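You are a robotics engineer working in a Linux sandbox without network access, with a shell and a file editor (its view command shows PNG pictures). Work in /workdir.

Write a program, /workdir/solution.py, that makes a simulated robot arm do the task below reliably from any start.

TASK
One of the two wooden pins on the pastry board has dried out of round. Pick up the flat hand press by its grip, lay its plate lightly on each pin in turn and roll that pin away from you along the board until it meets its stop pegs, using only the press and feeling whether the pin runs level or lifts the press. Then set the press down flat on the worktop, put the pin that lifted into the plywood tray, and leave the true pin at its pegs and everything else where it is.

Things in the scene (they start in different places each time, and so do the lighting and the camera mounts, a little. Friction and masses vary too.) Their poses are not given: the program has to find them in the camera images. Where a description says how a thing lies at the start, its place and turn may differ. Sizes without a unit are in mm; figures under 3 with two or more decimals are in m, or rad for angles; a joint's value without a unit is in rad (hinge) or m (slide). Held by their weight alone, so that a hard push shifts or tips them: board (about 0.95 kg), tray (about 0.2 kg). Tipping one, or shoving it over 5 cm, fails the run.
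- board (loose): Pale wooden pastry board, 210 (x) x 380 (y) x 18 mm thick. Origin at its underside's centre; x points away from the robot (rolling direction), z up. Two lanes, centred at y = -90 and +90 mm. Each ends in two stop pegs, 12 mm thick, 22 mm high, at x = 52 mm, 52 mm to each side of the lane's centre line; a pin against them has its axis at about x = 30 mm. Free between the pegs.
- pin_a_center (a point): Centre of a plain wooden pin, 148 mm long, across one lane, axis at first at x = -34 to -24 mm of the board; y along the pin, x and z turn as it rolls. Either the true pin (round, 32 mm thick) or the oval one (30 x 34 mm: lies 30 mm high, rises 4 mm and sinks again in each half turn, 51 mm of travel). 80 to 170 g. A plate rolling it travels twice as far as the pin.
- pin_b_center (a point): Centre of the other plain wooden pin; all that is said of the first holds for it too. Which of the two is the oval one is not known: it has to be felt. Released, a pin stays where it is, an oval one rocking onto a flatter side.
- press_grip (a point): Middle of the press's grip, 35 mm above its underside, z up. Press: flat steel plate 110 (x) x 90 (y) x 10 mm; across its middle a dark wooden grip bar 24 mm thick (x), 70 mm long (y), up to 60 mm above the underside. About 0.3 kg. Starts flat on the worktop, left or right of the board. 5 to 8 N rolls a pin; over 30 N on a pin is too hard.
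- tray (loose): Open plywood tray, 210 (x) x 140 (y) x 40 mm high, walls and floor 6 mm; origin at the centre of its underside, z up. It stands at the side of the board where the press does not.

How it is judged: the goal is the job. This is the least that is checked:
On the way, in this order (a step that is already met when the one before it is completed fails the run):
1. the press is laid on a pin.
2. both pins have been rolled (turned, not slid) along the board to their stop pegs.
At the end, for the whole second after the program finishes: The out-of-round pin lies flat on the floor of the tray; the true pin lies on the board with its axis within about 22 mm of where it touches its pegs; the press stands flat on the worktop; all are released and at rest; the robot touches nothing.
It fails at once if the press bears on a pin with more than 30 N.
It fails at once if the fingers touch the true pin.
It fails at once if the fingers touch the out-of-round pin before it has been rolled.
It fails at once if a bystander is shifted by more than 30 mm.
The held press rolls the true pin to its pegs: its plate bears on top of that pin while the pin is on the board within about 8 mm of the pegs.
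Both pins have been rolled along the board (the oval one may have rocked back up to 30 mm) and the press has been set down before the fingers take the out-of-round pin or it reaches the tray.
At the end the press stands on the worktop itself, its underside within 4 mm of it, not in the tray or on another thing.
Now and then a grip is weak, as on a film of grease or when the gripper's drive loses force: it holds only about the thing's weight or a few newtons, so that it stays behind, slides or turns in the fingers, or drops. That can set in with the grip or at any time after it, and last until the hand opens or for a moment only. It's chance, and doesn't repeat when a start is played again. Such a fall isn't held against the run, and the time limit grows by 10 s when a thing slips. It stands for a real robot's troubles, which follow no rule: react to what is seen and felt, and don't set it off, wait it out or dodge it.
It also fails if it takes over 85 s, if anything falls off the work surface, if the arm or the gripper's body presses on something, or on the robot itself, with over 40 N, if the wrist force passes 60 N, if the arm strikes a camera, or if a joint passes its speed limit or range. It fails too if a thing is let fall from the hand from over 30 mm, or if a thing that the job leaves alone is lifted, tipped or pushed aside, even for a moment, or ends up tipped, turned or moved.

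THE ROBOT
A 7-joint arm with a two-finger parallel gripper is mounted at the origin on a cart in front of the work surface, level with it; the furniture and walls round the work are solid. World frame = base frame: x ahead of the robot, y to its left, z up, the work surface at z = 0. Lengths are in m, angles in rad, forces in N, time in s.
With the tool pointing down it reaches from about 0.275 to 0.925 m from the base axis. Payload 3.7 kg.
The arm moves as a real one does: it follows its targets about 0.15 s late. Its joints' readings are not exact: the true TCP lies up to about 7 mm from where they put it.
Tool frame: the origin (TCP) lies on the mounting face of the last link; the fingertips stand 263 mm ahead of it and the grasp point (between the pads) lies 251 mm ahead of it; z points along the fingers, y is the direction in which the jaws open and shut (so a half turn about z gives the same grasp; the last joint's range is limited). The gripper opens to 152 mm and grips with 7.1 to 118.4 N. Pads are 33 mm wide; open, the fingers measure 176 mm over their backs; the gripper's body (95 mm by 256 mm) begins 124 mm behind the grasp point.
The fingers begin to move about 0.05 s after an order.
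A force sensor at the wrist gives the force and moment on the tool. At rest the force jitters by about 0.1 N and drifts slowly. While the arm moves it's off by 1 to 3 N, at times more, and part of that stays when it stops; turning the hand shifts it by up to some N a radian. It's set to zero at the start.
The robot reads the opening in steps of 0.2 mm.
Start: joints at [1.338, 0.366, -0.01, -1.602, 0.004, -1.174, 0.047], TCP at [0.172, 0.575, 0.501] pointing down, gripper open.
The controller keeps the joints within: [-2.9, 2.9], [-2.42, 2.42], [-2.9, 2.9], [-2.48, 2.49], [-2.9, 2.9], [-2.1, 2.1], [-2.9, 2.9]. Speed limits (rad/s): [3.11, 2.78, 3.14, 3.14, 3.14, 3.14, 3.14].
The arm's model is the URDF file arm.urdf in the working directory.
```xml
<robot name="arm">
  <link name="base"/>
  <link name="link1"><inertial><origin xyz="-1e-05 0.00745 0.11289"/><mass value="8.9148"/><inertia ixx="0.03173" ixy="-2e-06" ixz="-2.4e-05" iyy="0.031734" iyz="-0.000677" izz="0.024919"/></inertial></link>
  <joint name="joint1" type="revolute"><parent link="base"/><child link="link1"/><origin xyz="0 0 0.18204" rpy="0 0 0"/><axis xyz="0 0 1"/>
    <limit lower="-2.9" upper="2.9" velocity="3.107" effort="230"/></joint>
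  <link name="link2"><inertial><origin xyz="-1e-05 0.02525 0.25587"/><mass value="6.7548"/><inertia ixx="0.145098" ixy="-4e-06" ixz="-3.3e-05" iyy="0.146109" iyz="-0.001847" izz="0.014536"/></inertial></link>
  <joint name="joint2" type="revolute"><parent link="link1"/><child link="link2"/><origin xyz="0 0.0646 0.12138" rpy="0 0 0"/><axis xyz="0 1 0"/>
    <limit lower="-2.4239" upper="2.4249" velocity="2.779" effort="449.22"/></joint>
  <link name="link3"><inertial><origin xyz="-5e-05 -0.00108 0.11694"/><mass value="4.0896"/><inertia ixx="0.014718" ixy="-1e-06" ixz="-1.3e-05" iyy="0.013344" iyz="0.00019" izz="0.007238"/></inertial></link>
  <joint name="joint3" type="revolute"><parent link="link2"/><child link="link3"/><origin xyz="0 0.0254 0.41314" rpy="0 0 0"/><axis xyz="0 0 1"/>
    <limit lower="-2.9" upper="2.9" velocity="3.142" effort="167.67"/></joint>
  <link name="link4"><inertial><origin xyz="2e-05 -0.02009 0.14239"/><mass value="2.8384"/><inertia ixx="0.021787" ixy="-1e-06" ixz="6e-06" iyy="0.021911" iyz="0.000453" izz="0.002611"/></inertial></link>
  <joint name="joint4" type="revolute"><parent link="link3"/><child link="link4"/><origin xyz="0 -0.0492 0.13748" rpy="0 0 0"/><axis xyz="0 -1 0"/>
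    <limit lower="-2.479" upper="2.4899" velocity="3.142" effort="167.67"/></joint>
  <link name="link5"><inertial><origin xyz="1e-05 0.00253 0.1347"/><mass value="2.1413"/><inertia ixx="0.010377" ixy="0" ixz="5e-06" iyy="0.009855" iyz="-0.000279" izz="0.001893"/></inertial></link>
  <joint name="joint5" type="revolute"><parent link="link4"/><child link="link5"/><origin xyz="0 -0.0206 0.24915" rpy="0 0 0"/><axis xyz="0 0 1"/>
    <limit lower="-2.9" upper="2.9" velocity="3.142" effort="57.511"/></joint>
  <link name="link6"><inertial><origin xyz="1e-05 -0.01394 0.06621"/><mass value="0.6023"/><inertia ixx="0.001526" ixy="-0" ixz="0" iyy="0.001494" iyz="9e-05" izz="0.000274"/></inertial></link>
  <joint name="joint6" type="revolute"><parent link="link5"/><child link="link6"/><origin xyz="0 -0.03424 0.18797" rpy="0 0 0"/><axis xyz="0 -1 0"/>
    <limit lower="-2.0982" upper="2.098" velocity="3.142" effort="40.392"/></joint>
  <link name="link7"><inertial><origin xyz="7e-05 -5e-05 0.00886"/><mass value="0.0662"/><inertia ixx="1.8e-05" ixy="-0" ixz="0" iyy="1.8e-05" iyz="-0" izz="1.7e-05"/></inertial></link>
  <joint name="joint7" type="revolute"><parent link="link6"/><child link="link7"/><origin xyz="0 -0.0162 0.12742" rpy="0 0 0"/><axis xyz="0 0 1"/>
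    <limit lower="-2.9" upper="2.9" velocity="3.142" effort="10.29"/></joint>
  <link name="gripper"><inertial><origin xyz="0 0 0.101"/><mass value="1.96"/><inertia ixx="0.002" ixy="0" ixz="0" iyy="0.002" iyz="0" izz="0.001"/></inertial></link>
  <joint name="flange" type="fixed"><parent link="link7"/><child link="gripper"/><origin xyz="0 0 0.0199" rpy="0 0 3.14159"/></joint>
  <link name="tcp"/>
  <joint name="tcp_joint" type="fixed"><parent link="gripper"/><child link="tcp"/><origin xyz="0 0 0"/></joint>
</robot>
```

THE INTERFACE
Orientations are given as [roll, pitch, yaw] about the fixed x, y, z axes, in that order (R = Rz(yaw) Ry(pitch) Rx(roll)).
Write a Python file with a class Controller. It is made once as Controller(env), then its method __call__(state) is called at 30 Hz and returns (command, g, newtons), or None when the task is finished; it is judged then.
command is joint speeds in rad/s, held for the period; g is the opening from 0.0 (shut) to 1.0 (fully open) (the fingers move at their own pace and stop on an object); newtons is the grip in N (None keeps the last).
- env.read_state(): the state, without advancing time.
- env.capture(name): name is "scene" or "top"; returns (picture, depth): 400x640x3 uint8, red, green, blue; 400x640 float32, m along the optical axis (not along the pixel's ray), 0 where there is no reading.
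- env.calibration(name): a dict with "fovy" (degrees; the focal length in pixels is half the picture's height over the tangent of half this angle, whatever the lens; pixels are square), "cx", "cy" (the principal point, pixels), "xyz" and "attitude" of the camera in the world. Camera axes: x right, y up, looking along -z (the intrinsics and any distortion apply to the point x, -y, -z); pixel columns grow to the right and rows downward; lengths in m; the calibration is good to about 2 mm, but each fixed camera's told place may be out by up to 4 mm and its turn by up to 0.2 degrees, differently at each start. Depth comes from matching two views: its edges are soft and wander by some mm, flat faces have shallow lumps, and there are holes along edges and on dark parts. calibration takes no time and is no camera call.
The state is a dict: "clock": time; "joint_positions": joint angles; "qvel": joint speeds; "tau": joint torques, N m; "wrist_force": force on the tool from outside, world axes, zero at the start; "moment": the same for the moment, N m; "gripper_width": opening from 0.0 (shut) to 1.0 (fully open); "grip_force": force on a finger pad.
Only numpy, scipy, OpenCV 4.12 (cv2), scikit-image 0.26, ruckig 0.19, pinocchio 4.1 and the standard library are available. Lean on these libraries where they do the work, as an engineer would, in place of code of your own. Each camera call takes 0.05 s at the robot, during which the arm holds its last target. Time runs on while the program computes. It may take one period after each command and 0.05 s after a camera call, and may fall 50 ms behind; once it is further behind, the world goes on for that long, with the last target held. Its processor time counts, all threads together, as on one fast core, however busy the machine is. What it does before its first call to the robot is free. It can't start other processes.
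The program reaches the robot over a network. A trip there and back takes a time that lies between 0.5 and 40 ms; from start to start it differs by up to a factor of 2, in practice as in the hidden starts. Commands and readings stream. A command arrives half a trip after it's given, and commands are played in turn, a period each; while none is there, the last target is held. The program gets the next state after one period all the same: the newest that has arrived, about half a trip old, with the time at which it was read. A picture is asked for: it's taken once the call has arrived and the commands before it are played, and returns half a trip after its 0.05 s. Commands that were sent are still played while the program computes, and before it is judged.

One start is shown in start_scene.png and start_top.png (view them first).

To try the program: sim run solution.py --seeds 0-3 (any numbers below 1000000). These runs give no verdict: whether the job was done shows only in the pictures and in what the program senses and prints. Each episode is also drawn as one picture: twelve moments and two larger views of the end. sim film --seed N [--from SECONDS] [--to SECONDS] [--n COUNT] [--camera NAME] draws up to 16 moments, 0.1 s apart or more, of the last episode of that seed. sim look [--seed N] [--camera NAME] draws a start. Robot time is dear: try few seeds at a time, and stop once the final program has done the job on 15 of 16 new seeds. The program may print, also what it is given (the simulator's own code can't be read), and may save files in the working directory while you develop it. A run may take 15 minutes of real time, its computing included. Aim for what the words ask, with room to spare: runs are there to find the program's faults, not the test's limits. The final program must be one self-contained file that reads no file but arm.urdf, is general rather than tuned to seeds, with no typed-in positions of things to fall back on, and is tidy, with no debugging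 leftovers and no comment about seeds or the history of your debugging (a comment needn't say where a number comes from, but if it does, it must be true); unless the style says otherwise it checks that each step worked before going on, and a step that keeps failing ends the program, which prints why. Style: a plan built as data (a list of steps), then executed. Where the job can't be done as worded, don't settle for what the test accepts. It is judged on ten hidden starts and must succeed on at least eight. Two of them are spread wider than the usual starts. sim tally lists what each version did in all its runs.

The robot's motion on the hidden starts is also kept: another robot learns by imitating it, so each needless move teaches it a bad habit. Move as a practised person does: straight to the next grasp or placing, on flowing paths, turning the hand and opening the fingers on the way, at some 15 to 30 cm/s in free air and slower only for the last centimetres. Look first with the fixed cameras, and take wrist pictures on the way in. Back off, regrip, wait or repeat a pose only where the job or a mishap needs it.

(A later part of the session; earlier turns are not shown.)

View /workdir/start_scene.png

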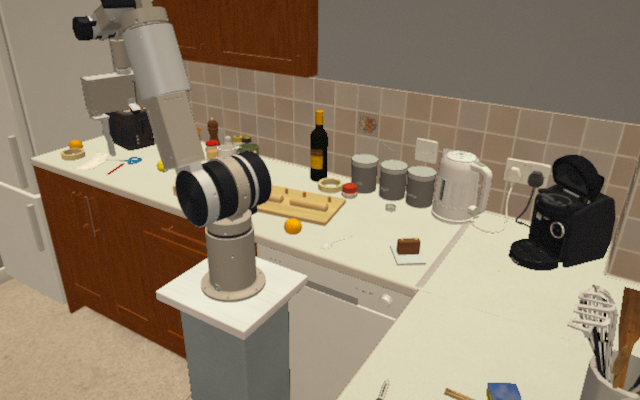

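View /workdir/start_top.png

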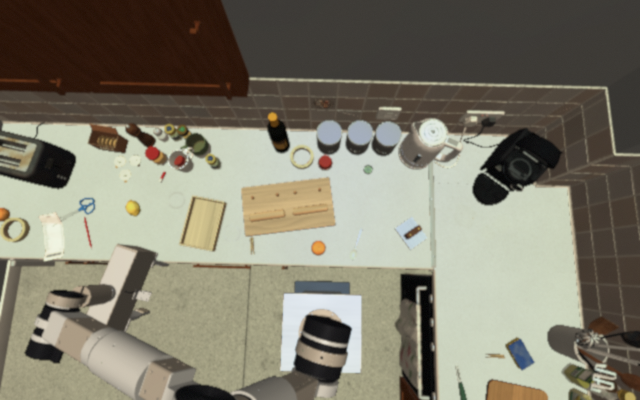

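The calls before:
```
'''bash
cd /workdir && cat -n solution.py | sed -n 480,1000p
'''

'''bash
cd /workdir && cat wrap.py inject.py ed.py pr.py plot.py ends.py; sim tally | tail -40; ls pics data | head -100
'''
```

```text
   480	
   481	@dataclass
   482	class Pin:
   483	    lane: float
   484	    pose: np.ndarray
   485	    rolled: bool = False
   486	    ovalness: float = 0.5
   487	    tried: bool = False
   488	
   489	    def seen_at(self, pose):
   490	        """Take a new pose in the board's frame. An oval may have rocked back from its pegs."""
   491	        self.pose = pose
   492	        self.rolled &= bool(pose[0] > PIN_STOP - (0.025 if self.ovalness >= 0.5 else 0.012))
   493	
   494	
   495	# ---------------------------------------------------------------- the plan
   496	
   497	@dataclass(frozen=True)
   498	class Step:
   499	    action: str
   500	    args: tuple = ()
   501	    needed: Callable = lambda job: True
   502	
   503	
   504	PLAN = [
   505	    Step("survey", needed=lambda job: not job.pins),
   506	    Step("take_press", needed=lambda job: job.to_roll(0) or job.to_roll(1) or not job.press_parked),
   507	    Step("roll", (0,), needed=lambda job: job.to_roll(0)),
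   508	    Step("roll", (1,), needed=lambda job: job.to_roll(1)),
   509	    Step("set_press_down", needed=lambda job: job.holding == "press"),
   510	    Step("pick_out_oval", needed=lambda job: job.oval is None),
   511	    Step("take_oval", needed=lambda job: job.holding != "pin" and not job.oval_in_tray),
   512	    Step("lay_oval_in_tray", needed=lambda job: job.holding == "pin"),
   513	    Step("withdraw"),
   514	]
   515	
   516	RECOVERY = [
   517	    Step("set_press_down", needed=lambda job: job.holding == "press"),
   518	    Step("step_aside", needed=lambda job: bool(job.pins)),
   519	    Step("look_again", needed=lambda job: bool(job.pins)),
   520	]
   521	
   522	
   523	class Controller:
   524	    def __init__(self, env):
   525	        cv2.setNumThreads(1)
   526	        self.env = env
   527	        self.arm = Arm()
   528	        self.state = env.read_state()
   529	        self.joints = np.array(self.state["joint_positions"])
   530	        self.pose = self.arm.pose(self.joints)
   531	        self.target = self.pose.copy()
   532	        self.motion, self.speed = np.zeros(6), 0.0
   533	        self.wrenches = deque(maxlen=11)
   534	        self.opening, self.grip = FULL_OPENING, ACROSS_BAR.force
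   535	        self.holding, self.held_width, self.hang = None, 0.0, FINGERTIP
   536	        self.board = self.tray = self.press = self.press_grasp = self.parking = None
   537	        self.scenery = self.clutter = None
   538	        self.pins = []
   539	        self.press_parked = True
   540	        self.oval = self.oval_pose = None
   541	        self.off_centre, self.oval_in_tray = 0.0, False
   542	        self.run = self.execute()
   543	
   544	    def __call__(self, state):
   545	        self.state = state
   546	        pose = self.arm.pose(np.asarray(state["joint_positions"]))
   547	        self.pose, self.speed = pose, np.linalg.norm((pose - self.pose)[:3]) / DT
   548	        self.wrenches.append(np.r_[state["wrist_force"], state["moment"]])
   549	        before = self.target
   550	        if next(self.run, "finished") == "finished":
   551	            return None
   552	        self.motion = self.target - before
   553	        speeds = (self.arm.solve(self.joints, self.target) - self.joints) / DT
   554	        speeds /= max(1.0, abs(speeds).max() / JOINT_SPEED)
   555	        self.joints += speeds * DT
   556	        return speeds, self.opening / FULL_OPENING, self.grip
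   557	
   558	    def execute(self):
   559	        steps, failures = deque(PLAN), Counter()
   560	        while steps:
   561	            step = steps.popleft()
   562	            if not step.needed(self):
   563	                continue
   564	            try:
   565	                yield from getattr(self, step.action)(*step.args)
   566	            except (Mishap, Impasse) as trouble:
   567	                failures[step] += 1
   568	                print(f"{self.state['clock']:.1f} s, {step.action}: {trouble}")
   569	                yield from self.halt()
   570	                if isinstance(trouble, Impasse) or failures[step] == MAX_TRIES:
   571	                    print(f"Giving up at {step.action}: {trouble}")
   572	                    return
   573	                steps = deque(PLAN if isinstance(trouble, StayedBehind) else RECOVERY + PLAN)
   574	        print("Done: the out-of-round pin is in the tray.")
   575	
   576	    # ------------------------------------------------------------ what is known
   577	
   578	    @property
   579	    def width(self):
   580	        return self.state["gripper_width"] * FULL_OPENING
   581	
   582	    @property
   583	    def grip_is_weak(self):
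   584	        return self.state["grip_force"] < 0.5 * self.grip
   585	
   586	    @property
   587	    def true_pin(self):
   588	        return next(pin for pin in self.pins if pin is not self.oval)
   589	
   590	    def to_roll(self, index):
   591	        """Whether a pin is to be rolled now. A loose oval goes to the tray first: it may be in the way."""
   592	        return not self.pins[index].rolled and (self.oval is None or self.oval_in_tray)
   593	
   594	    @property
   595	    def recent_wrench(self):
   596	        """The mean force and moment just before the last tenth of a second."""
   597	        return np.mean(list(self.wrenches)[:8], 0)
   598	
   599	    def touches(self):
   600	        """Whether the load has just met something underneath; the sensor is noisier at speed."""
   601	        return self.wrenches[-1][2] - self.recent_wrench[2] > min(1.6 + 45 * self.speed, 6.0)
   602	
   603	    def stands_under_hand(self, pose):
   604	        """Whether the rising hand is still over a thing that stood flat on the worktop."""
   605	        return (np.hypot(*(pose[:2] - self.pose[:2])) < 0.014 and self.target[2] > self.pose[2]
   606	                and pose[2] < 0.004 and not pose[4:].any())
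   607	
   608	    def obstacles(self):
   609	        """Points on everything that stands on the worktop, wherever in their lanes the pins are."""
   610	        parts = [self.scenery, block(compose(self.board, 0.005, 0), (0.12, 0.33), BOARD_TOP + 0.034)]
   611	        if self.holding != "press":
   612	            top = self.press + np.r_[attitude(self.press)[:, 2] * 0.06, 0, 0, 0]
   613	            parts.append(block(planar(top), PRESS[1][2:4], top[2] + 0.006 + 0.035 * np.hypot(*top[4:])))
   614	        if self.oval_pose is not None and self.holding != "pin":
   615	            parts.append(block(planar(self.oval_pose), PIN[0][2:4], self.oval_pose[2] + 0.034))
   616	        return np.vstack(parts)
   617	
   618	    def locate_pins(self, points):
   619	        """Update the pins that are in view in their lanes."""
   620	        for pin in self.pins:
   621	            pose = find_pin_in_lane(points, self.board, pin.lane)
   622	            if pose is not None:
   623	                pin.seen_at(pose)
   624	
   625	    def locate_fallen_oval(self, points):
   626	        """Find both pins anywhere. The true one is the one that lies most nearly as it did."""
   627	        first = find_fallen_pin(points, self.board, self.tray)
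   628	        second = find_fallen_pin(points[~within(PIN, to_local(points, planar(first)), 0.006)], self.board, self.tray)
   629	        was = compose(self.board, *self.true_pin.pose)
   630	        true, oval = sorted((first, second), key=lambda pose: (
   631	            np.hypot(*(pose[:2] - was[:2])) + 0.1 * abs(np.sin(pose[3] - was[2])) + 2 * abs(pose[2] - BOARD_TOP)))
   632	        self.true_pin.seen_at(np.r_[to_local(true, self.board), np.arctan(np.tan(true[3] - self.board[2]))])
   633	        ends = np.array([compose(planar(oval), 0, y) for y in (-0.07, 0.07)])
   634	        self.oval_in_tray = within(TRAY, to_local(ends, self.tray), 0).all() and oval[2] < TRAY_FLOOR + 0.008
   635	        self.oval_pose = oval
   636	
   637	    # ------------------------------------------------------------ primitives
   638	
   639	    def wait(self, seconds):
   640	        for _ in range(round(seconds / DT)):
   641	            yield
   642	
   643	    def move(self, pose):
   644	        """Send the hand to a pose for one tick, watching the grip and the wrist."""
   645	        if self.holding and self.width < self.held_width - 0.008:
   646	            lost, self.holding = self.holding, None
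   647	            if lost == "press" and self.stands_under_hand(self.press):
   648	                self.press[:2] = self.pose[:2]
   649	                raise StayedBehind("the press stayed behind")
   650	            raise Mishap(f"the {lost} slipped out of the fingers")
   651	        if np.linalg.norm(self.wrenches[-1][:3]) > 35 and pose[2] <= self.target[2]:
   652	            raise Mishap("the hand ran into something")
   653	        if np.linalg.norm((pose - self.pose)[:3]) > 0.15:
   654	            raise Impasse("the arm does not follow its target")
   655	        self.target = pose
   656	        yield
   657	
   658	    def follow(self, path, until=lambda: False):
   659	        """Follow a path; returns whether it was cut short."""
   660	        for pose in path:
   661	            if until():
   662	                return True
   663	            yield from self.move(pose)
   664	        return False
   665	
   666	    def halt(self):
   667	        """Come smoothly to rest, sinking no further."""
   668	        motion = self.motion * (1 - UP) + max(self.motion[2], 0) * UP
   669	        self.target = self.target + max(self.pose[2] - self.target[2], 0) * UP
   670	        for share in np.linspace(1, 0, 7)[1:-1]:
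   671	            self.target = self.target + share * motion
   672	            yield
   673	
   674	    def least_turning(self, *poses):
   675	        """Give each of the next hand poses the half turn with which the wrist turns least."""
   676	        def bearing(pose):
   677	            return np.arctan2(pose[1], pose[0])
   678	
   679	        def cost(turns):
   680	            yaws = np.array([pose[3] for pose in poses]) + turns
   681	            wrist = (self.joints[6] + np.array([bearing(pose) for pose in poses]) - bearing(self.target)
   682	                     - (yaws - self.target[3]))
   683	            turning = abs(np.diff(yaws, prepend=self.target[3])) @ (1, 2)[:len(poses)]
   684	            return turning + 100 * max(0.0, abs(wrist).max() - WRIST_RANGE)
   685	
   686	        turns = min(((np.array(index) - 3) * np.pi for index in np.ndindex(*[7] * len(poses))), key=cost)
   687	        return [pose + (0, 0, 0, turn, 0, 0) for pose, turn in zip(poses, turns)]
   688	
   689	    def reach(self, goal, opening):
   690	        """Bring the empty hand to a grasp, setting the fingers once they are clear of the last thing."""
   691	        half = FINGER_HALF + (max(opening, min(self.opening, 0.12)) / 2, 0)
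   692	        path = transfer(self.target, goal, self.obstacles(), half, FINGERTIP)
   693	        clear = min(np.argmax(path[:, 2]), len(path) // 2)
   694	        yield from self.follow(path[:clear])
   695	        self.opening = opening
   696	        yield from self.follow(path[clear:])
   697	
   698	    def close_on(self, name, width, force):
   699	        """Shut the fingers on a thing and check its width and that the grip has force."""
   700	        for _ in range(MAX_TRIES):
   701	            self.opening, self.grip = 0.0, force
   702	            widths = deque(maxlen=3)
   703	            for tick in range(45):
   704	                yield
   705	                widths.append(self.width)
   706	                if tick > 4 and np.ptp(widths) < 0.0005:
   707	                    break
   708	            if abs(self.width - width) > 0.007:
   709	                yield from self.release(width + 0.03)
   710	                raise Mishap(f"the fingers did not close on the {name}")
   711	            if not self.grip_is_weak:
   712	                self.holding, self.held_width = name, self.width
   713	                return
   714	            yield from self.release(width + 0.01)
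   715	        raise Mishap(f"the grip on the {name} stays weak")
   716	
   717	    def release(self, opening, seconds=0.2):
   718	        self.opening, self.holding = opening, None
   719	        yield from self.wait(seconds)
   720	
   721	    def lay_down(self, goal, half):
   722	        """Carry the load to goal and lower it until it is borne; returns how far above goal that was."""
   723	        path = transfer(self.target, goal + 0.003 * UP, self.obstacles(), half, self.hang, TOUCH_SPEED)
   724	        last = path[-1] - np.outer(np.arange(1, 0.014 / (TOUCH_SPEED * DT)), TOUCH_SPEED * DT * UP)
   725	
   726	        def borne():
   727	            return np.linalg.norm((self.pose - goal)[:3]) < 0.028 and self.motion[2] < 0 and self.touches()
   728	
   729	        if not (yield from self.follow(np.vstack([path, last]), borne)):
   730	            raise Mishap("nothing was felt underneath")
   731	        self.target = self.target + max(self.pose[2] - 0.0005 - self.target[2], 0) * UP
   732	        return self.pose[2] - goal[2]
   733	
   734	    def land_on_pin(self, landing, ahead):
   735	        """Lay the plate on a pin while it already moves ahead.
   736	
   737	        A joint that reverses sticks for a moment and jolts the force. So the plate comes in on a
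   738	        slope, lowering its nose as it sinks, and every joint turns as it will in the roll.
   739	        """
   740	        glide = GLIDE_SPEED * ahead - GLIDE_SINK * UP
   741	        slope = 0.028 * ahead - 0.022 * UP
   742	        entry = landing - 0.75 * glide - slope
   743	        flare = FLARE * np.r_[0, 0, 0, 0, landing[1], -landing[0]] / np.hypot(*landing[:2])
   744	        path = transfer(self.target, entry + 0.007 * flare, self.obstacles(), self.press_grasp.plate_half, self.hang)
   745	        swoop = np.outer(stroke(np.linalg.norm(slope), 0.08, np.linalg.norm(glide), 0.3, 0.08), slope)
   746	        first = max(len(path) - 12, 0)
   747	        path = overlay([(0, path), (first, swoop)])
   748	        path = np.vstack([path, path[-1] + np.outer(np.arange(1, 3.6 / DT), glide * DT)])
   749	        path[first:] += np.outer(np.clip(path[first:, 2] - landing[2], -0.003, 0.007) - 0.007, flare)
   750	        yield from self.follow(path[:first + 12])
   751	        if not (yield from self.follow(path[first + 12:], self.touches)):
   752	            raise Mishap("the plate did not meet the pin")
   753	
   754	    def roll_to_pegs(self, ahead, pin_ahead, length, nose_up, trace):
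   755	        """Roll the pin that is pin_ahead of the plate's middle to its pegs; returns whether it got there.
   756	
   757	        The pegs are felt as a jump in the drag. An oval's drag also jumps where its second hump
   758	        begins, which can hide them, so it has also arrived once it is rolled well past the length.
   759	        """
   760	        unloaded, touched = self.recent_wrench, self.pose
   761	        pitch_axis = np.cross((0, 0, 1), ahead[:3])
   762	        speed, airborne, follower = GLIDE_SPEED + 0.002, 0, None
   763	        while True:
   764	            wrench = self.wrenches[-1] - unloaded
   765	            load, travel = wrench[2], (self.pose - touched) @ ahead
   766	            wedge = nose_up * (pin_ahead - travel / 2)
   767	            height = self.pose[2] + load / CONTACT_STIFFNESS + wedge
   768	            if load > 1.0 or follower is None:
   769	                if follower is None or airborne > 3:
   770	                    follower = PinFollower(travel, height)
   771	                airborne = 0
   772	                trace.add(travel, height, wrench[3:] @ pitch_axis / max(load, 1.0))
   773	            else:
   774	                airborne += 1
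   775	
   776	            left = length - travel
   777	            over_hump = trace.uneven and trace.travel[-1] > HALF_TURN * 0.6
   778	            if left < 0.014 and (not over_hump or travel > HALF_TURN + 0.009) and trace.blocked():
   779	                return True
   780	            if left < -0.01:
   781	                return over_hump
   782	            if airborne > (45 if over_hump else 6) or load > 24 or height < trace.height[0] - 0.016:
   783	                raise Mishap("the plate does not ride on the pin")
   784	            if left > 0.03 and trace.sliding(travel / 2 - pin_ahead):
   785	                raise Mishap("the plate slides over the pin")
   786	
   787	            slow_for = HALF_TURN - travel if over_hump else left - 0.005
   788	            speed = min(speed + 0.015 * DT, ROLL_SPEED, max(0.016, 0.008 + 1.2 * slow_for))
   789	            pose = self.target + speed * DT * ahead
   790	            if airborne > 3:
   791	                pose[2] -= GLIDE_SINK * DT
   792	            else:
   793	                wanted = follower.target_height(travel, height, load, speed) - wedge
   794	                pose[2] = max(wanted, pose[2] - 0.005 * DT)
   795	            yield from self.move(pose)
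   796	
   797	    # ------------------------------------------------------------ steps
   798	
   799	    def survey(self):
   800	        points = look(self.env, 2)
   801	        points = points[(np.hypot(*(points[:, :2] - self.pose[:2]).T) > 0.18) | (points[:, 2] < self.pose[2] - 0.05)]
   802	        self.board = find("board", points, BOARD, range(-42, 43, 6), 0.12)
   803	        self.tray = find("tray", points, TRAY, range(-90, 90, 8), 0.5)
   804	        press = find("press", points, PRESS, range(-90, 90, 15), 0.2)
   805	        self.press = lifted(press, 0.0)
   806	        self.scenery = peaks(points[(points[:, 2] > 0.014) & ~within(PRESS, to_local(points, press), 0.008)])
   807	        self.clutter = self.scenery[~within(BOARD, to_local(self.scenery, self.board), 0.012)
   808	                                    & ~within(TRAY, to_local(self.scenery, self.tray), 0.012)]
   809	        lanes = sorted(LANES, key=lambda lane: np.hypot(*(compose(self.board, 0, lane) - press)[:2]))
   810	        pins = [Pin(lane, find_pin_in_lane(points, self.board, lane)) for lane in lanes]
   811	        if any(pin.pose is None for pin in pins):
   812	            raise Mishap("a pin is not to be seen")
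   813	        self.pins = pins
   814	        yield from ()
   815	
   816	    def take_press(self):
   817	        def poses(grasp):
   818	            grip = self.press + np.r_[attitude(self.press)[:, 2] * PRESS_HANG, grasp.turn, 0, 0]
   819	            ends = [compose(self.board, 0.075, lane, grasp.turn) for lane in LANES]
   820	            return [grip] + [lifted(end, BOARD_TOP + OVAL_HEIGHT + PRESS_HANG) for end in ends]
   821	
   822	        grasp = max((ACROSS_BAR, OVER_ENDS), key=lambda grasp: min(
   823	            0.02, *(body_room(self.clutter, pose) for pose in poses(grasp))))
   824	        grip, _ = self.least_turning(*poses(grasp)[:2])
   825	        if self.parking is None:
   826	            self.parking = planar(grip)
   827	        self.press_parked = False
   828	        yield from self.reach(grip, grasp.width + 2 * FINGER_GAP)
   829	        yield from self.close_on("press", grasp.width, grasp.force)
   830	        self.press_grasp, self.hang = grasp, PRESS_HANG + self.pose[2] - grip[2]
   831	
   832	    def roll(self, index):
   833	        """The plate is held nose up: wedged forward, the oval needs less friction to tip off its flat side."""
   834	        pin, grasp = self.pins[index], self.press_grasp
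   835	        nose_up = NOSE_UP * (1.5 if pin.tried else 1.0)
   836	        run = np.clip(PIN_STOP - pin.pose[0], 0.0, LONGEST_RUN)
   837	        ahead = np.r_[heading(self.board[2]), 0, 0, 0, 0]
   838	        above = compose(self.board, pin.pose[0] - run / 2 - 0.003, pin.lane, grasp.turn)
   839	        for _ in range(2):
   840	            level = BOARD_TOP + OVAL_HEIGHT + OVAL_RISE / 4 + self.hang - nose_up * run / 2
   841	            landing, = self.least_turning(lifted(above, level, nose_up * heading(self.board[2] - np.pi / 2)))
   842	            yield from self.land_on_pin(landing, ahead)
   843	            pin_ahead = (lifted(compose(self.board, *pin.pose), 0.0) - self.pose) @ ahead
   844	            if pin_ahead - run > -0.046:
   845	                break
   846	            print("The plate met the pin too late to roll it all the way: laying it on again.")
   847	            self.hang += self.pose[2] - level
   848	        trace, pin.tried = Trace(), True
   849	        arrived = yield from self.roll_to_pegs(ahead, pin_ahead, 2 * run, nose_up, trace)
   850	
   851	        if trace.travel[-1] > 0.8 * HALF_TURN:
   852	            pin.ovalness = trace.ovalness()
   853	            print(f"The pin in lane {pin.lane:+.2f} feels {pin.ovalness:.0%} oval.")
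   854	        pin.rolled, pin.pose[0] = True, PIN_STOP - 0.009 * pin.ovalness
   855	        pin_top = BOARD_TOP + 2 * PIN_RADIUS - OVAL_RISE / 2 * pin.ovalness
   856	        self.hang = max(trace.height[-1 if trace.sank else 0] - pin_top, PRESS[0][4] + FINGERTIP + 0.002)
   857	
   858	        if trace.sank or self.grip_is_weak:
   859	            if grasp is OVER_ENDS:
   860	                raise Mishap("the press slid in the fingers")
   861	            print("The grip on the press is weak: gripping it anew while the pin bears it.")
   862	            self.target = self.target + (self.pose[2] + 0.001 - self.target[2]) * UP
   863	            yield from self.release(grasp.width + 0.004)
   864	            yield from self.close_on("press", grasp.width, grasp.force)
   865	            self.held_width = grasp.width
   866	        if not arrived:
   867	            raise Mishap("the pegs were not felt")
   868	
   869	    def set_press_down(self):
   870	        grasp = self.press_grasp
   871	        goal, = self.least_turning(lifted(self.parking, self.hang))
   872	        self.grip = ACROSS_BAR.force
   873	        early = yield from self.lay_down(goal, grasp.plate_half)
   874	        yield from self.release(grasp.width + 2 * FINGER_GAP, 0.1)
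   875	        self.press = lifted(compose(self.parking, 0, 0, -grasp.turn), 0.0)
   876	        if early > 0.01:
   877	            raise Mishap("the press met something above the worktop")
   878	        self.press_parked = True
   879	
   880	    def pick_out_oval(self):
   881	        self.locate_pins(look(self.env, 1))
   882	        if not all(pin.rolled for pin in self.pins):
   883	            raise Mishap("a pin lies short of its pegs")
   884	        true, oval = sorted(self.pins, key=lambda pin: pin.ovalness)
   885	        if oval.ovalness - true.ovalness < 0.25:
   886	            raise Impasse("the two pins felt alike")
   887	        self.oval = oval
   888	        self.oval_pose = lifted(compose(self.board, *oval.pose), BOARD_TOP)
   889	        yield from ()
   890	
   891	    def take_oval(self):
   892	        beside = np.vstack([self.clutter, block(self.board, BOARD[0][2:4], BOARD_TOP),
   893	                            block(compose(self.board, *self.true_pin.pose), (0.032, 0.148), BOARD_TOP + 0.032),
   894	                            *(block(compose(self.board, *peg), (0.012, 0.012), BOARD_TOP + 0.022) for peg in PEGS),
   895	                            *(block(compose(self.tray, *wall[:2]), wall[2:4], 0.04) for wall in TRAY[1:])])
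   896	
   897	        def roominess(option):
   898	            pose, opening = option
   899	            return min(0.015, body_room(beside, pose),
   900	                       3 * room(beside, pose, FINGER_HALF + (opening / 2, 0), -FINGERTIP))
   901	
   902	        axes = attitude(self.oval_pose)
   903	        grip, opening = max(((self.oval_pose + np.r_[axes @ (0, along, PIN_HANG), 0, 0, 0], 0.034 + 2 * gap)
   904	                             for gap in (FINGER_GAP, 0.012) for along in (0, -0.02, 0.02, -0.04, 0.04)), key=roominess)
   905	        # A little short of the pin, so that closing draws it off the pegs and does not shove the board.
   906	        grip[:2] -= 0.003 * heading(self.board[2])
   907	        grip, _ = self.least_turning(grip, lifted(compose(self.tray, 0, 0, np.pi / 2), 0.0))
   908	        self.off_centre = to_local(self.oval_pose, planar(grip))[1]
   909	        yield from self.reach(grip, opening)
   910	        yield from self.close_on("pin", 0.033, PIN_GRIP_FORCE)
   911	        self.hang = PIN_HANG + self.pose[2] - grip[2]
   912	
   913	    def lay_oval_in_tray(self):
   914	        middle, = self.least_turning(lifted(compose(self.tray, 0, 0, np.pi / 2), TRAY_FLOOR + self.hang))
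   915	        goals = [lifted(compose(planar(middle), x, y - self.off_centre), middle[2])
   916	                 for x in (0, -0.012, 0.012) for y in (0, -0.01, 0.01)]
   917	        goal = max(goals, key=lambda pose: min(0.02, body_room(self.clutter, pose)))
   918	        early = yield from self.lay_down(goal, (0.03, 0.076 + abs(self.off_centre)))
   919	        yield from self.release(0.056)
   920	        self.oval_pose = lifted(planar(goal), TRAY_FLOOR)
   921	        if early > 0.008:
   922	            raise Mishap("the pin met something above the tray's floor")
   923	        self.oval_in_tray = True
   924	
   925	    def withdraw(self):
   926	        lift = max(0.11 - self.target[2], 0.0)
   927	        yield from self.follow(self.target + np.outer(stroke(lift, 0.2), lift * UP))
   928	        yield from self.wait(0.2)
   929	        if not self.true_pin.rolled:
   930	            raise Mishap("the true pin has been knocked off its pegs")
   931	
   932	    def step_aside(self):
   933	        """Swing out of the top camera's view of the board and of the place of the mishap."""
   934	        bearing = np.arctan2(self.target[1], self.target[0])
   935	        aside = np.copysign(min(max(abs(bearing), 0.1) + 0.85, 1.5), bearing)
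   936	        goal = np.array([*0.45 * heading(aside), 0.2, self.target[3] + aside - bearing, 0, 0])
   937	        below = block(planar(self.target), (0.1, 0.1), 0.11)
   938	        half, hang = ((0.08, 0.08), self.hang) if self.holding else ((0.07, 0.02), FINGERTIP)
   939	        yield from self.follow(transfer(self.target, goal, np.vstack([self.obstacles(), below]), half, hang))
   940	
   941	    def look_again(self):
   942	        yield from self.wait(0.2)
   943	        points = look(self.env, 2)
   944	        points = points[points[:, 2] < 0.14]
   945	        self.tray = refine(points, TRAY, self.tray)
   946	        tall = KDTree(self.clutter[self.clutter[:, 2] > 0.02, :2])
   947	        points = points[np.isinf(tall.query(points[:, :2], distance_upper_bound=0.012)[0])]
   948	        if not self.press_parked:
   949	            self.press = find_fallen_press(points)
   950	            self.press_parked = (np.hypot(*(self.press[:2] - self.parking[:2])) < 0.03
   951	                                 and self.press[2] < 0.004 and not self.press[4:].any())
   952	        points = points[~within(PRESS, to_local(points, planar(self.press)), 0.008)]
   953	        self.board = refine(points[points[:, 2] < BOARD_TOP + 0.01], BARE_BOARD, self.board)
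   954	        if self.oval is None:
   955	            self.locate_pins(points)
   956	        elif self.holding is None:
   957	            self.locate_fallen_oval(points)
```

```text

import pickle as _pk
_Base=Controller
class _Env:
    def __init__(s,e): s.e=e; s.shots=[]
    def capture(s,n):
        r=s.e.capture(n); s.shots.append((n,s.e.calibration(n),r)); return r
    def __getattr__(s,k): return getattr(s.e,k)
class Controller(_Base):
    def __init__(s,env):
        s._log=[]; s._env=_Env(env); super().__init__(s._env)
        s._id='%04d'%(int(env.calibration('top')['xyz'][0]*1e7)%10000); print('LOG',s._id)
    def _save(s):
        _pk.dump(s._log,open(f'data/log_{s._id}.pkl','wb')); _pk.dump(s._env.shots,open(f'data/shots_{s._id}.pkl','wb'))
    def __call__(s,st):
        try: r=super().__call__(st)
        except BaseException: s._save(); raise
        fr=s.run.gi_frame; names=[]; g=s.run
        while g is not None and hasattr(g,'gi_code'): names.append(g.gi_code.co_name); g=g.gi_yieldfrom
        names=[n for n in names if n not in('execute','follow','wait')]
        s._log.append(dict(st,x=s.pose[:3].copy(),p=s.target.copy(),qc=s.joints.copy(),tag=getattr(s,'phase',None) or (names[-1] if names else '')))
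        if r is None: s._save()
        elif len(s._log)%30==0: _pk.dump(s._log,open(f'data/log_{s._id}.pkl','wb'))
        return r

_B2=Controller
_CASES=__CASES__
class Controller(_B2):
    """dev only: (step name, arg, seconds after it starts, kind)"""
    def __init__(s,env):
        super().__init__(env); s._case=_CASES[s._id]; s._t0=None; s._w=None; s._over=False; print('CASE',s._case)
        name=s._case[0]; f=getattr(s,name)
        def g(*a):
            if s._t0 is None and a==s._case[1]: s._t0=s.state['clock']
            yield from f(*a)
        setattr(s,name,g)
    def __call__(s,st):
        r=super().__call__(st)
        if r is None or s._t0 is None or s._over: return r
        t=st['clock']-s._t0-s._case[2]; kind=s._case[3]
        if t<0: return r
        if s._w is None: s._w=s.width
        if kind=='weak':
            if r[1]>0: s._over=True; return r
            s._w+=np.clip((st['grip_force']-s._case[4])*4e-6,-2e-5,4e-5)
            return r[0],s._w/.152,r[2]
        if t>kind: s._over=True; return r
        return r[0],(s._w+.002)/.152,r[2]
class Ed:
    def __init__(s,f='solution.py'): s.f=f; s.s=open(f).read()
    def sub(s,a,b,new):
        i=s.s.index(a);j=s.s.index(b,i+1) if b else len(s.s);s.s=s.s[:i]+new+s.s[j:]
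    def rep(s,a,b):
        assert s.s.count(a)==1,(a,s.s.count(a));s.s=s.s.replace(a,b)
    def save(s): open(s.f,'w').write(s.s)
from plot import *
L=load(sys.argv[1],*map(float,sys.argv[2:4]))
t=L['clock'];F=L['wrist_force']
import pinocchio as pin
m=pin.buildModelFromUrdf('arm.urdf');d=m.createData();f=m.getFrameId('tcp')
G=np.array([pin.computeGeneralizedGravity(m,d,x).copy() for x in L['joint_positions']])
ex=np.array([pin.computeFrameJacobian(m,d,x,f,pin.LOCAL_WORLD_ALIGNED).T@np.r_[F,M] for x,F,M in zip(L['joint_positions'],L['wrist_force'],L['moment'])])
fr=(L['tau']-G+ex)/[17,35.6,10,12.7,2.4,2.4,.8]
g=lambda a:np.gradient(a,axis=0)*30
plot(t,[('F',F),('z cmd,act',np.c_[L['p'][:,2],L['x'][:,2]].clip(0,L['x'][:,2].min()+.007)*1e3),('v 2,4,6,1 mrad/s',g(L['joint_positions'])[:,[1,3,5,0]].clip(-.06,.06)*1e3),('fric 2,4,6,1',fr[:,[1,3,5,0]]),('M',L['moment']),('grip w,F',np.c_[L['gripper_width']*152,L['grip_force']]),('vx cmd act',np.c_[g(L['p'][:,0]),g(L['x'][:,0])].clip(-.01,.05)*1e3)],L['tag'],sys.argv[4],h=180)
import numpy as np, cv2, pickle, sys
COL=[(0,0,220),(0,150,0),(220,0,0),(0,150,200),(150,0,150)]
def plot(t,panels,tags,path,W=1500,h=210):
    img=np.full((h*len(panels)+20,W,3),255,'u1');X=lambda a:(60+(a-t[0])/(t[-1]-t[0])*(W-70))
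    for k,(name,ys) in enumerate(panels):
        ys=np.array(ys,float).reshape(len(t),-1);lo,hi=np.nanmin(ys),np.nanmax(ys)+1e-6
        Y=lambda a:k*h+h-8-(a-lo)/(hi-lo)*(h-20)
        st=10**np.floor(np.log10((hi-lo)/2.5));st*=[1,2,5][int((hi-lo)/st>8)+int((hi-lo)/st>16)]
        for g in np.arange(np.ceil(lo/st)*st,hi,st):
            cv2.line(img,(60,int(Y(g))),(W,int(Y(g))),(225,225,225));cv2.putText(img,f'{g:.4g}' if abs(g)>1e-9 else '0',(2,int(Y(g))+4),0,.4,(0,0,0))
        for j in range(ys.shape[1]):cv2.polylines(img,[(np.c_[X(t),Y(np.nan_to_num(ys[:,j],nan=lo))]*8).astype('i4')],False,COL[j%5],1,cv2.LINE_AA,3)
        cv2.putText(img,name,(70,k*h+24),0,.5,(0,0,0));cv2.line(img,(0,k*h),(W,k*h),(0,0,0))
    n=0
    for i in range(len(t)):
        if i==0 or tags[i]!=tags[i-1]:
            cv2.line(img,(int(X(t[i])),0),(int(X(t[i])),img.shape[0]-20),(190,190,190));cv2.putText(img,tags[i],(int(X(t[i]))+2,h+40+12*(n%4)),0,.35,(90,90,90));n+=1
    for g in range(int(t[0])+1,int(t[-1])+1):cv2.putText(img,str(g),(int(X(g))-5,img.shape[0]-5),0,.4,(0,0,0))
    cv2.imwrite(path,img)
def load(f,a=0,b=999):
    L=[l for l in pickle.load(open(f,'rb')) if a<=l['clock']<=b]
    return {k:np.array([l[k] for l in L]) for k in L[0]}
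if __name__=='__main__':
    L=load(sys.argv[1],*map(float,sys.argv[2:4]))
    plot(L['clock'],[('F xyz=rgb',L['wrist_force']),('z cmd, act mm',np.c_[L['p'][:,2],L['x'][:,2]]*1e3),('act-cmd mm',(L['x']-L['p'][:,:3])*1e3),('M',L['moment']),('width mm, gripF',np.c_[L['gripper_width']*152,L['grip_force']]),('speed',np.linalg.norm(np.gradient(L['x'],L['clock']+np.arange(len(L['clock']))*1e-6,axis=0),axis=1).clip(0,.6))],L['tag'],sys.argv[4] if len(sys.argv)>4 else 'pics/p.png')
import cv2,sys,numpy as np
ims=[]
for f in sys.argv[1:]:
    im=cv2.imread(f);a=cv2.resize(im[800:1000,110:490],None,fx=1.25,fy=1.25);b=cv2.resize(im[830:1000,790:1090],(441,250))
    c=np.hstack([a,b]);cv2.putText(c,f.split('_')[-1][:-4],(5,20),0,.7,(0,0,255),2);ims.append(c)
if len(ims)%2:ims.append(ims[0]*0)
cv2.imwrite('pics/a.png',np.vstack([np.hstack(ims[i:i+2]) for i in range(0,len(ims),2)]))
version 1, probe.py: 8 runs, on seeds 0-7; peak wrist force 0 N, highest fall 0 mm, largest shift of a thing to be left alone 0 mm
version 2, exp1.py: 1 runs, on seeds 3; peak wrist force 43 N, highest fall 0 mm, largest shift of a thing to be left alone 0 mm
version 3, dev.py: 1 runs, on seeds 3; peak wrist force 15 N, highest fall 0 mm, largest shift of a thing to be left alone 0 mm
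version 4, dev.py: 4 runs, on seeds 4-7; peak wrist force 63 N, highest fall 0 mm, largest shift of a thing to be left alone 0 mm
version 5, dev.py: 4 runs, on seeds 4-7; peak wrist force 26 N, highest fall 0 mm, largest shift of a thing to be left alone 0 mm
version 6, dev.py: 2 runs, on seeds 4-5; peak wrist force 41 N, highest fall 0 mm, largest shift of a thing to be left alone 0 mm
version 7, dev.py: 8 runs, on seeds 10-17; peak wrist force 20 N, highest fall 21 mm, largest shift of a thing to be left alone 0 mm
version 8, dev.py: 4 runs, on seeds 10-13; peak wrist force 21 N, highest fall 54 mm, largest shift of a thing to be left alone 0 mm
version 9, dev.py: 4 runs, on seeds 14-17; peak wrist force 23 N, highest fall 17 mm, largest shift of a thing to be left alone 33 mm
version 10, dev.py: 2 runs, on seeds 4-5; peak wrist force 20 N, highest fall 2 mm, largest shift of a thing to be left alone 26 mm
The program as it stands hasn't run.
data:
log_1293.pkl
log_1375.pkl
log_1378.pkl
log_1496.pkl
log_2364.pkl
log_2928.pkl
log_3780.pkl
log_4832.pkl
log_5139.pkl
log_516_6.pkl
log_6667.pkl
log_9054.pkl
log_9115.pkl
log_9347.pkl
s0.pkl
s1.pkl
s2.pkl
s3.pkl
s4.pkl
s5.pkl
s6.pkl
s7.pkl
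shots_1293.pkl
shots_1375.pkl
shots_1378.pkl
shots_1496.pkl
shots_2364.pkl
shots_2928.pkl
shots_3780.pkl
shots_4832.pkl
shots_5139.pkl
shots_6667.pkl
shots_9054.pkl
shots_9115.pkl
shots_9347.pkl

pics:
a.png
b.png
film_10_3.png
film_14_4.png
film_14_5.png
film_14_6.png
film_14_7.png
film_18_4.png
film_18_5.png
film_18_6.png
film_18_7.png
film_20_4.png
film_20_5.png
film_28_10.png
film_28_11.png
film_28_12.png
film_28_13.png
film_28_14.png
film_28_15.png
film_28_16.png
film_28_17.png
film_32_10.png
film_32_11.png
film_32_12.png
film_32_13.png
film_36_14.png
film_36_15.png
film_36_16.png
film_36_17.png
film_38_4.png
film_38_5.png
film_9_3.png
look_1.png
look_2.png
look_3.png
look_4.png
o0.png
o4.png
o5.png
p.png
part_0_5.png
q.png
```

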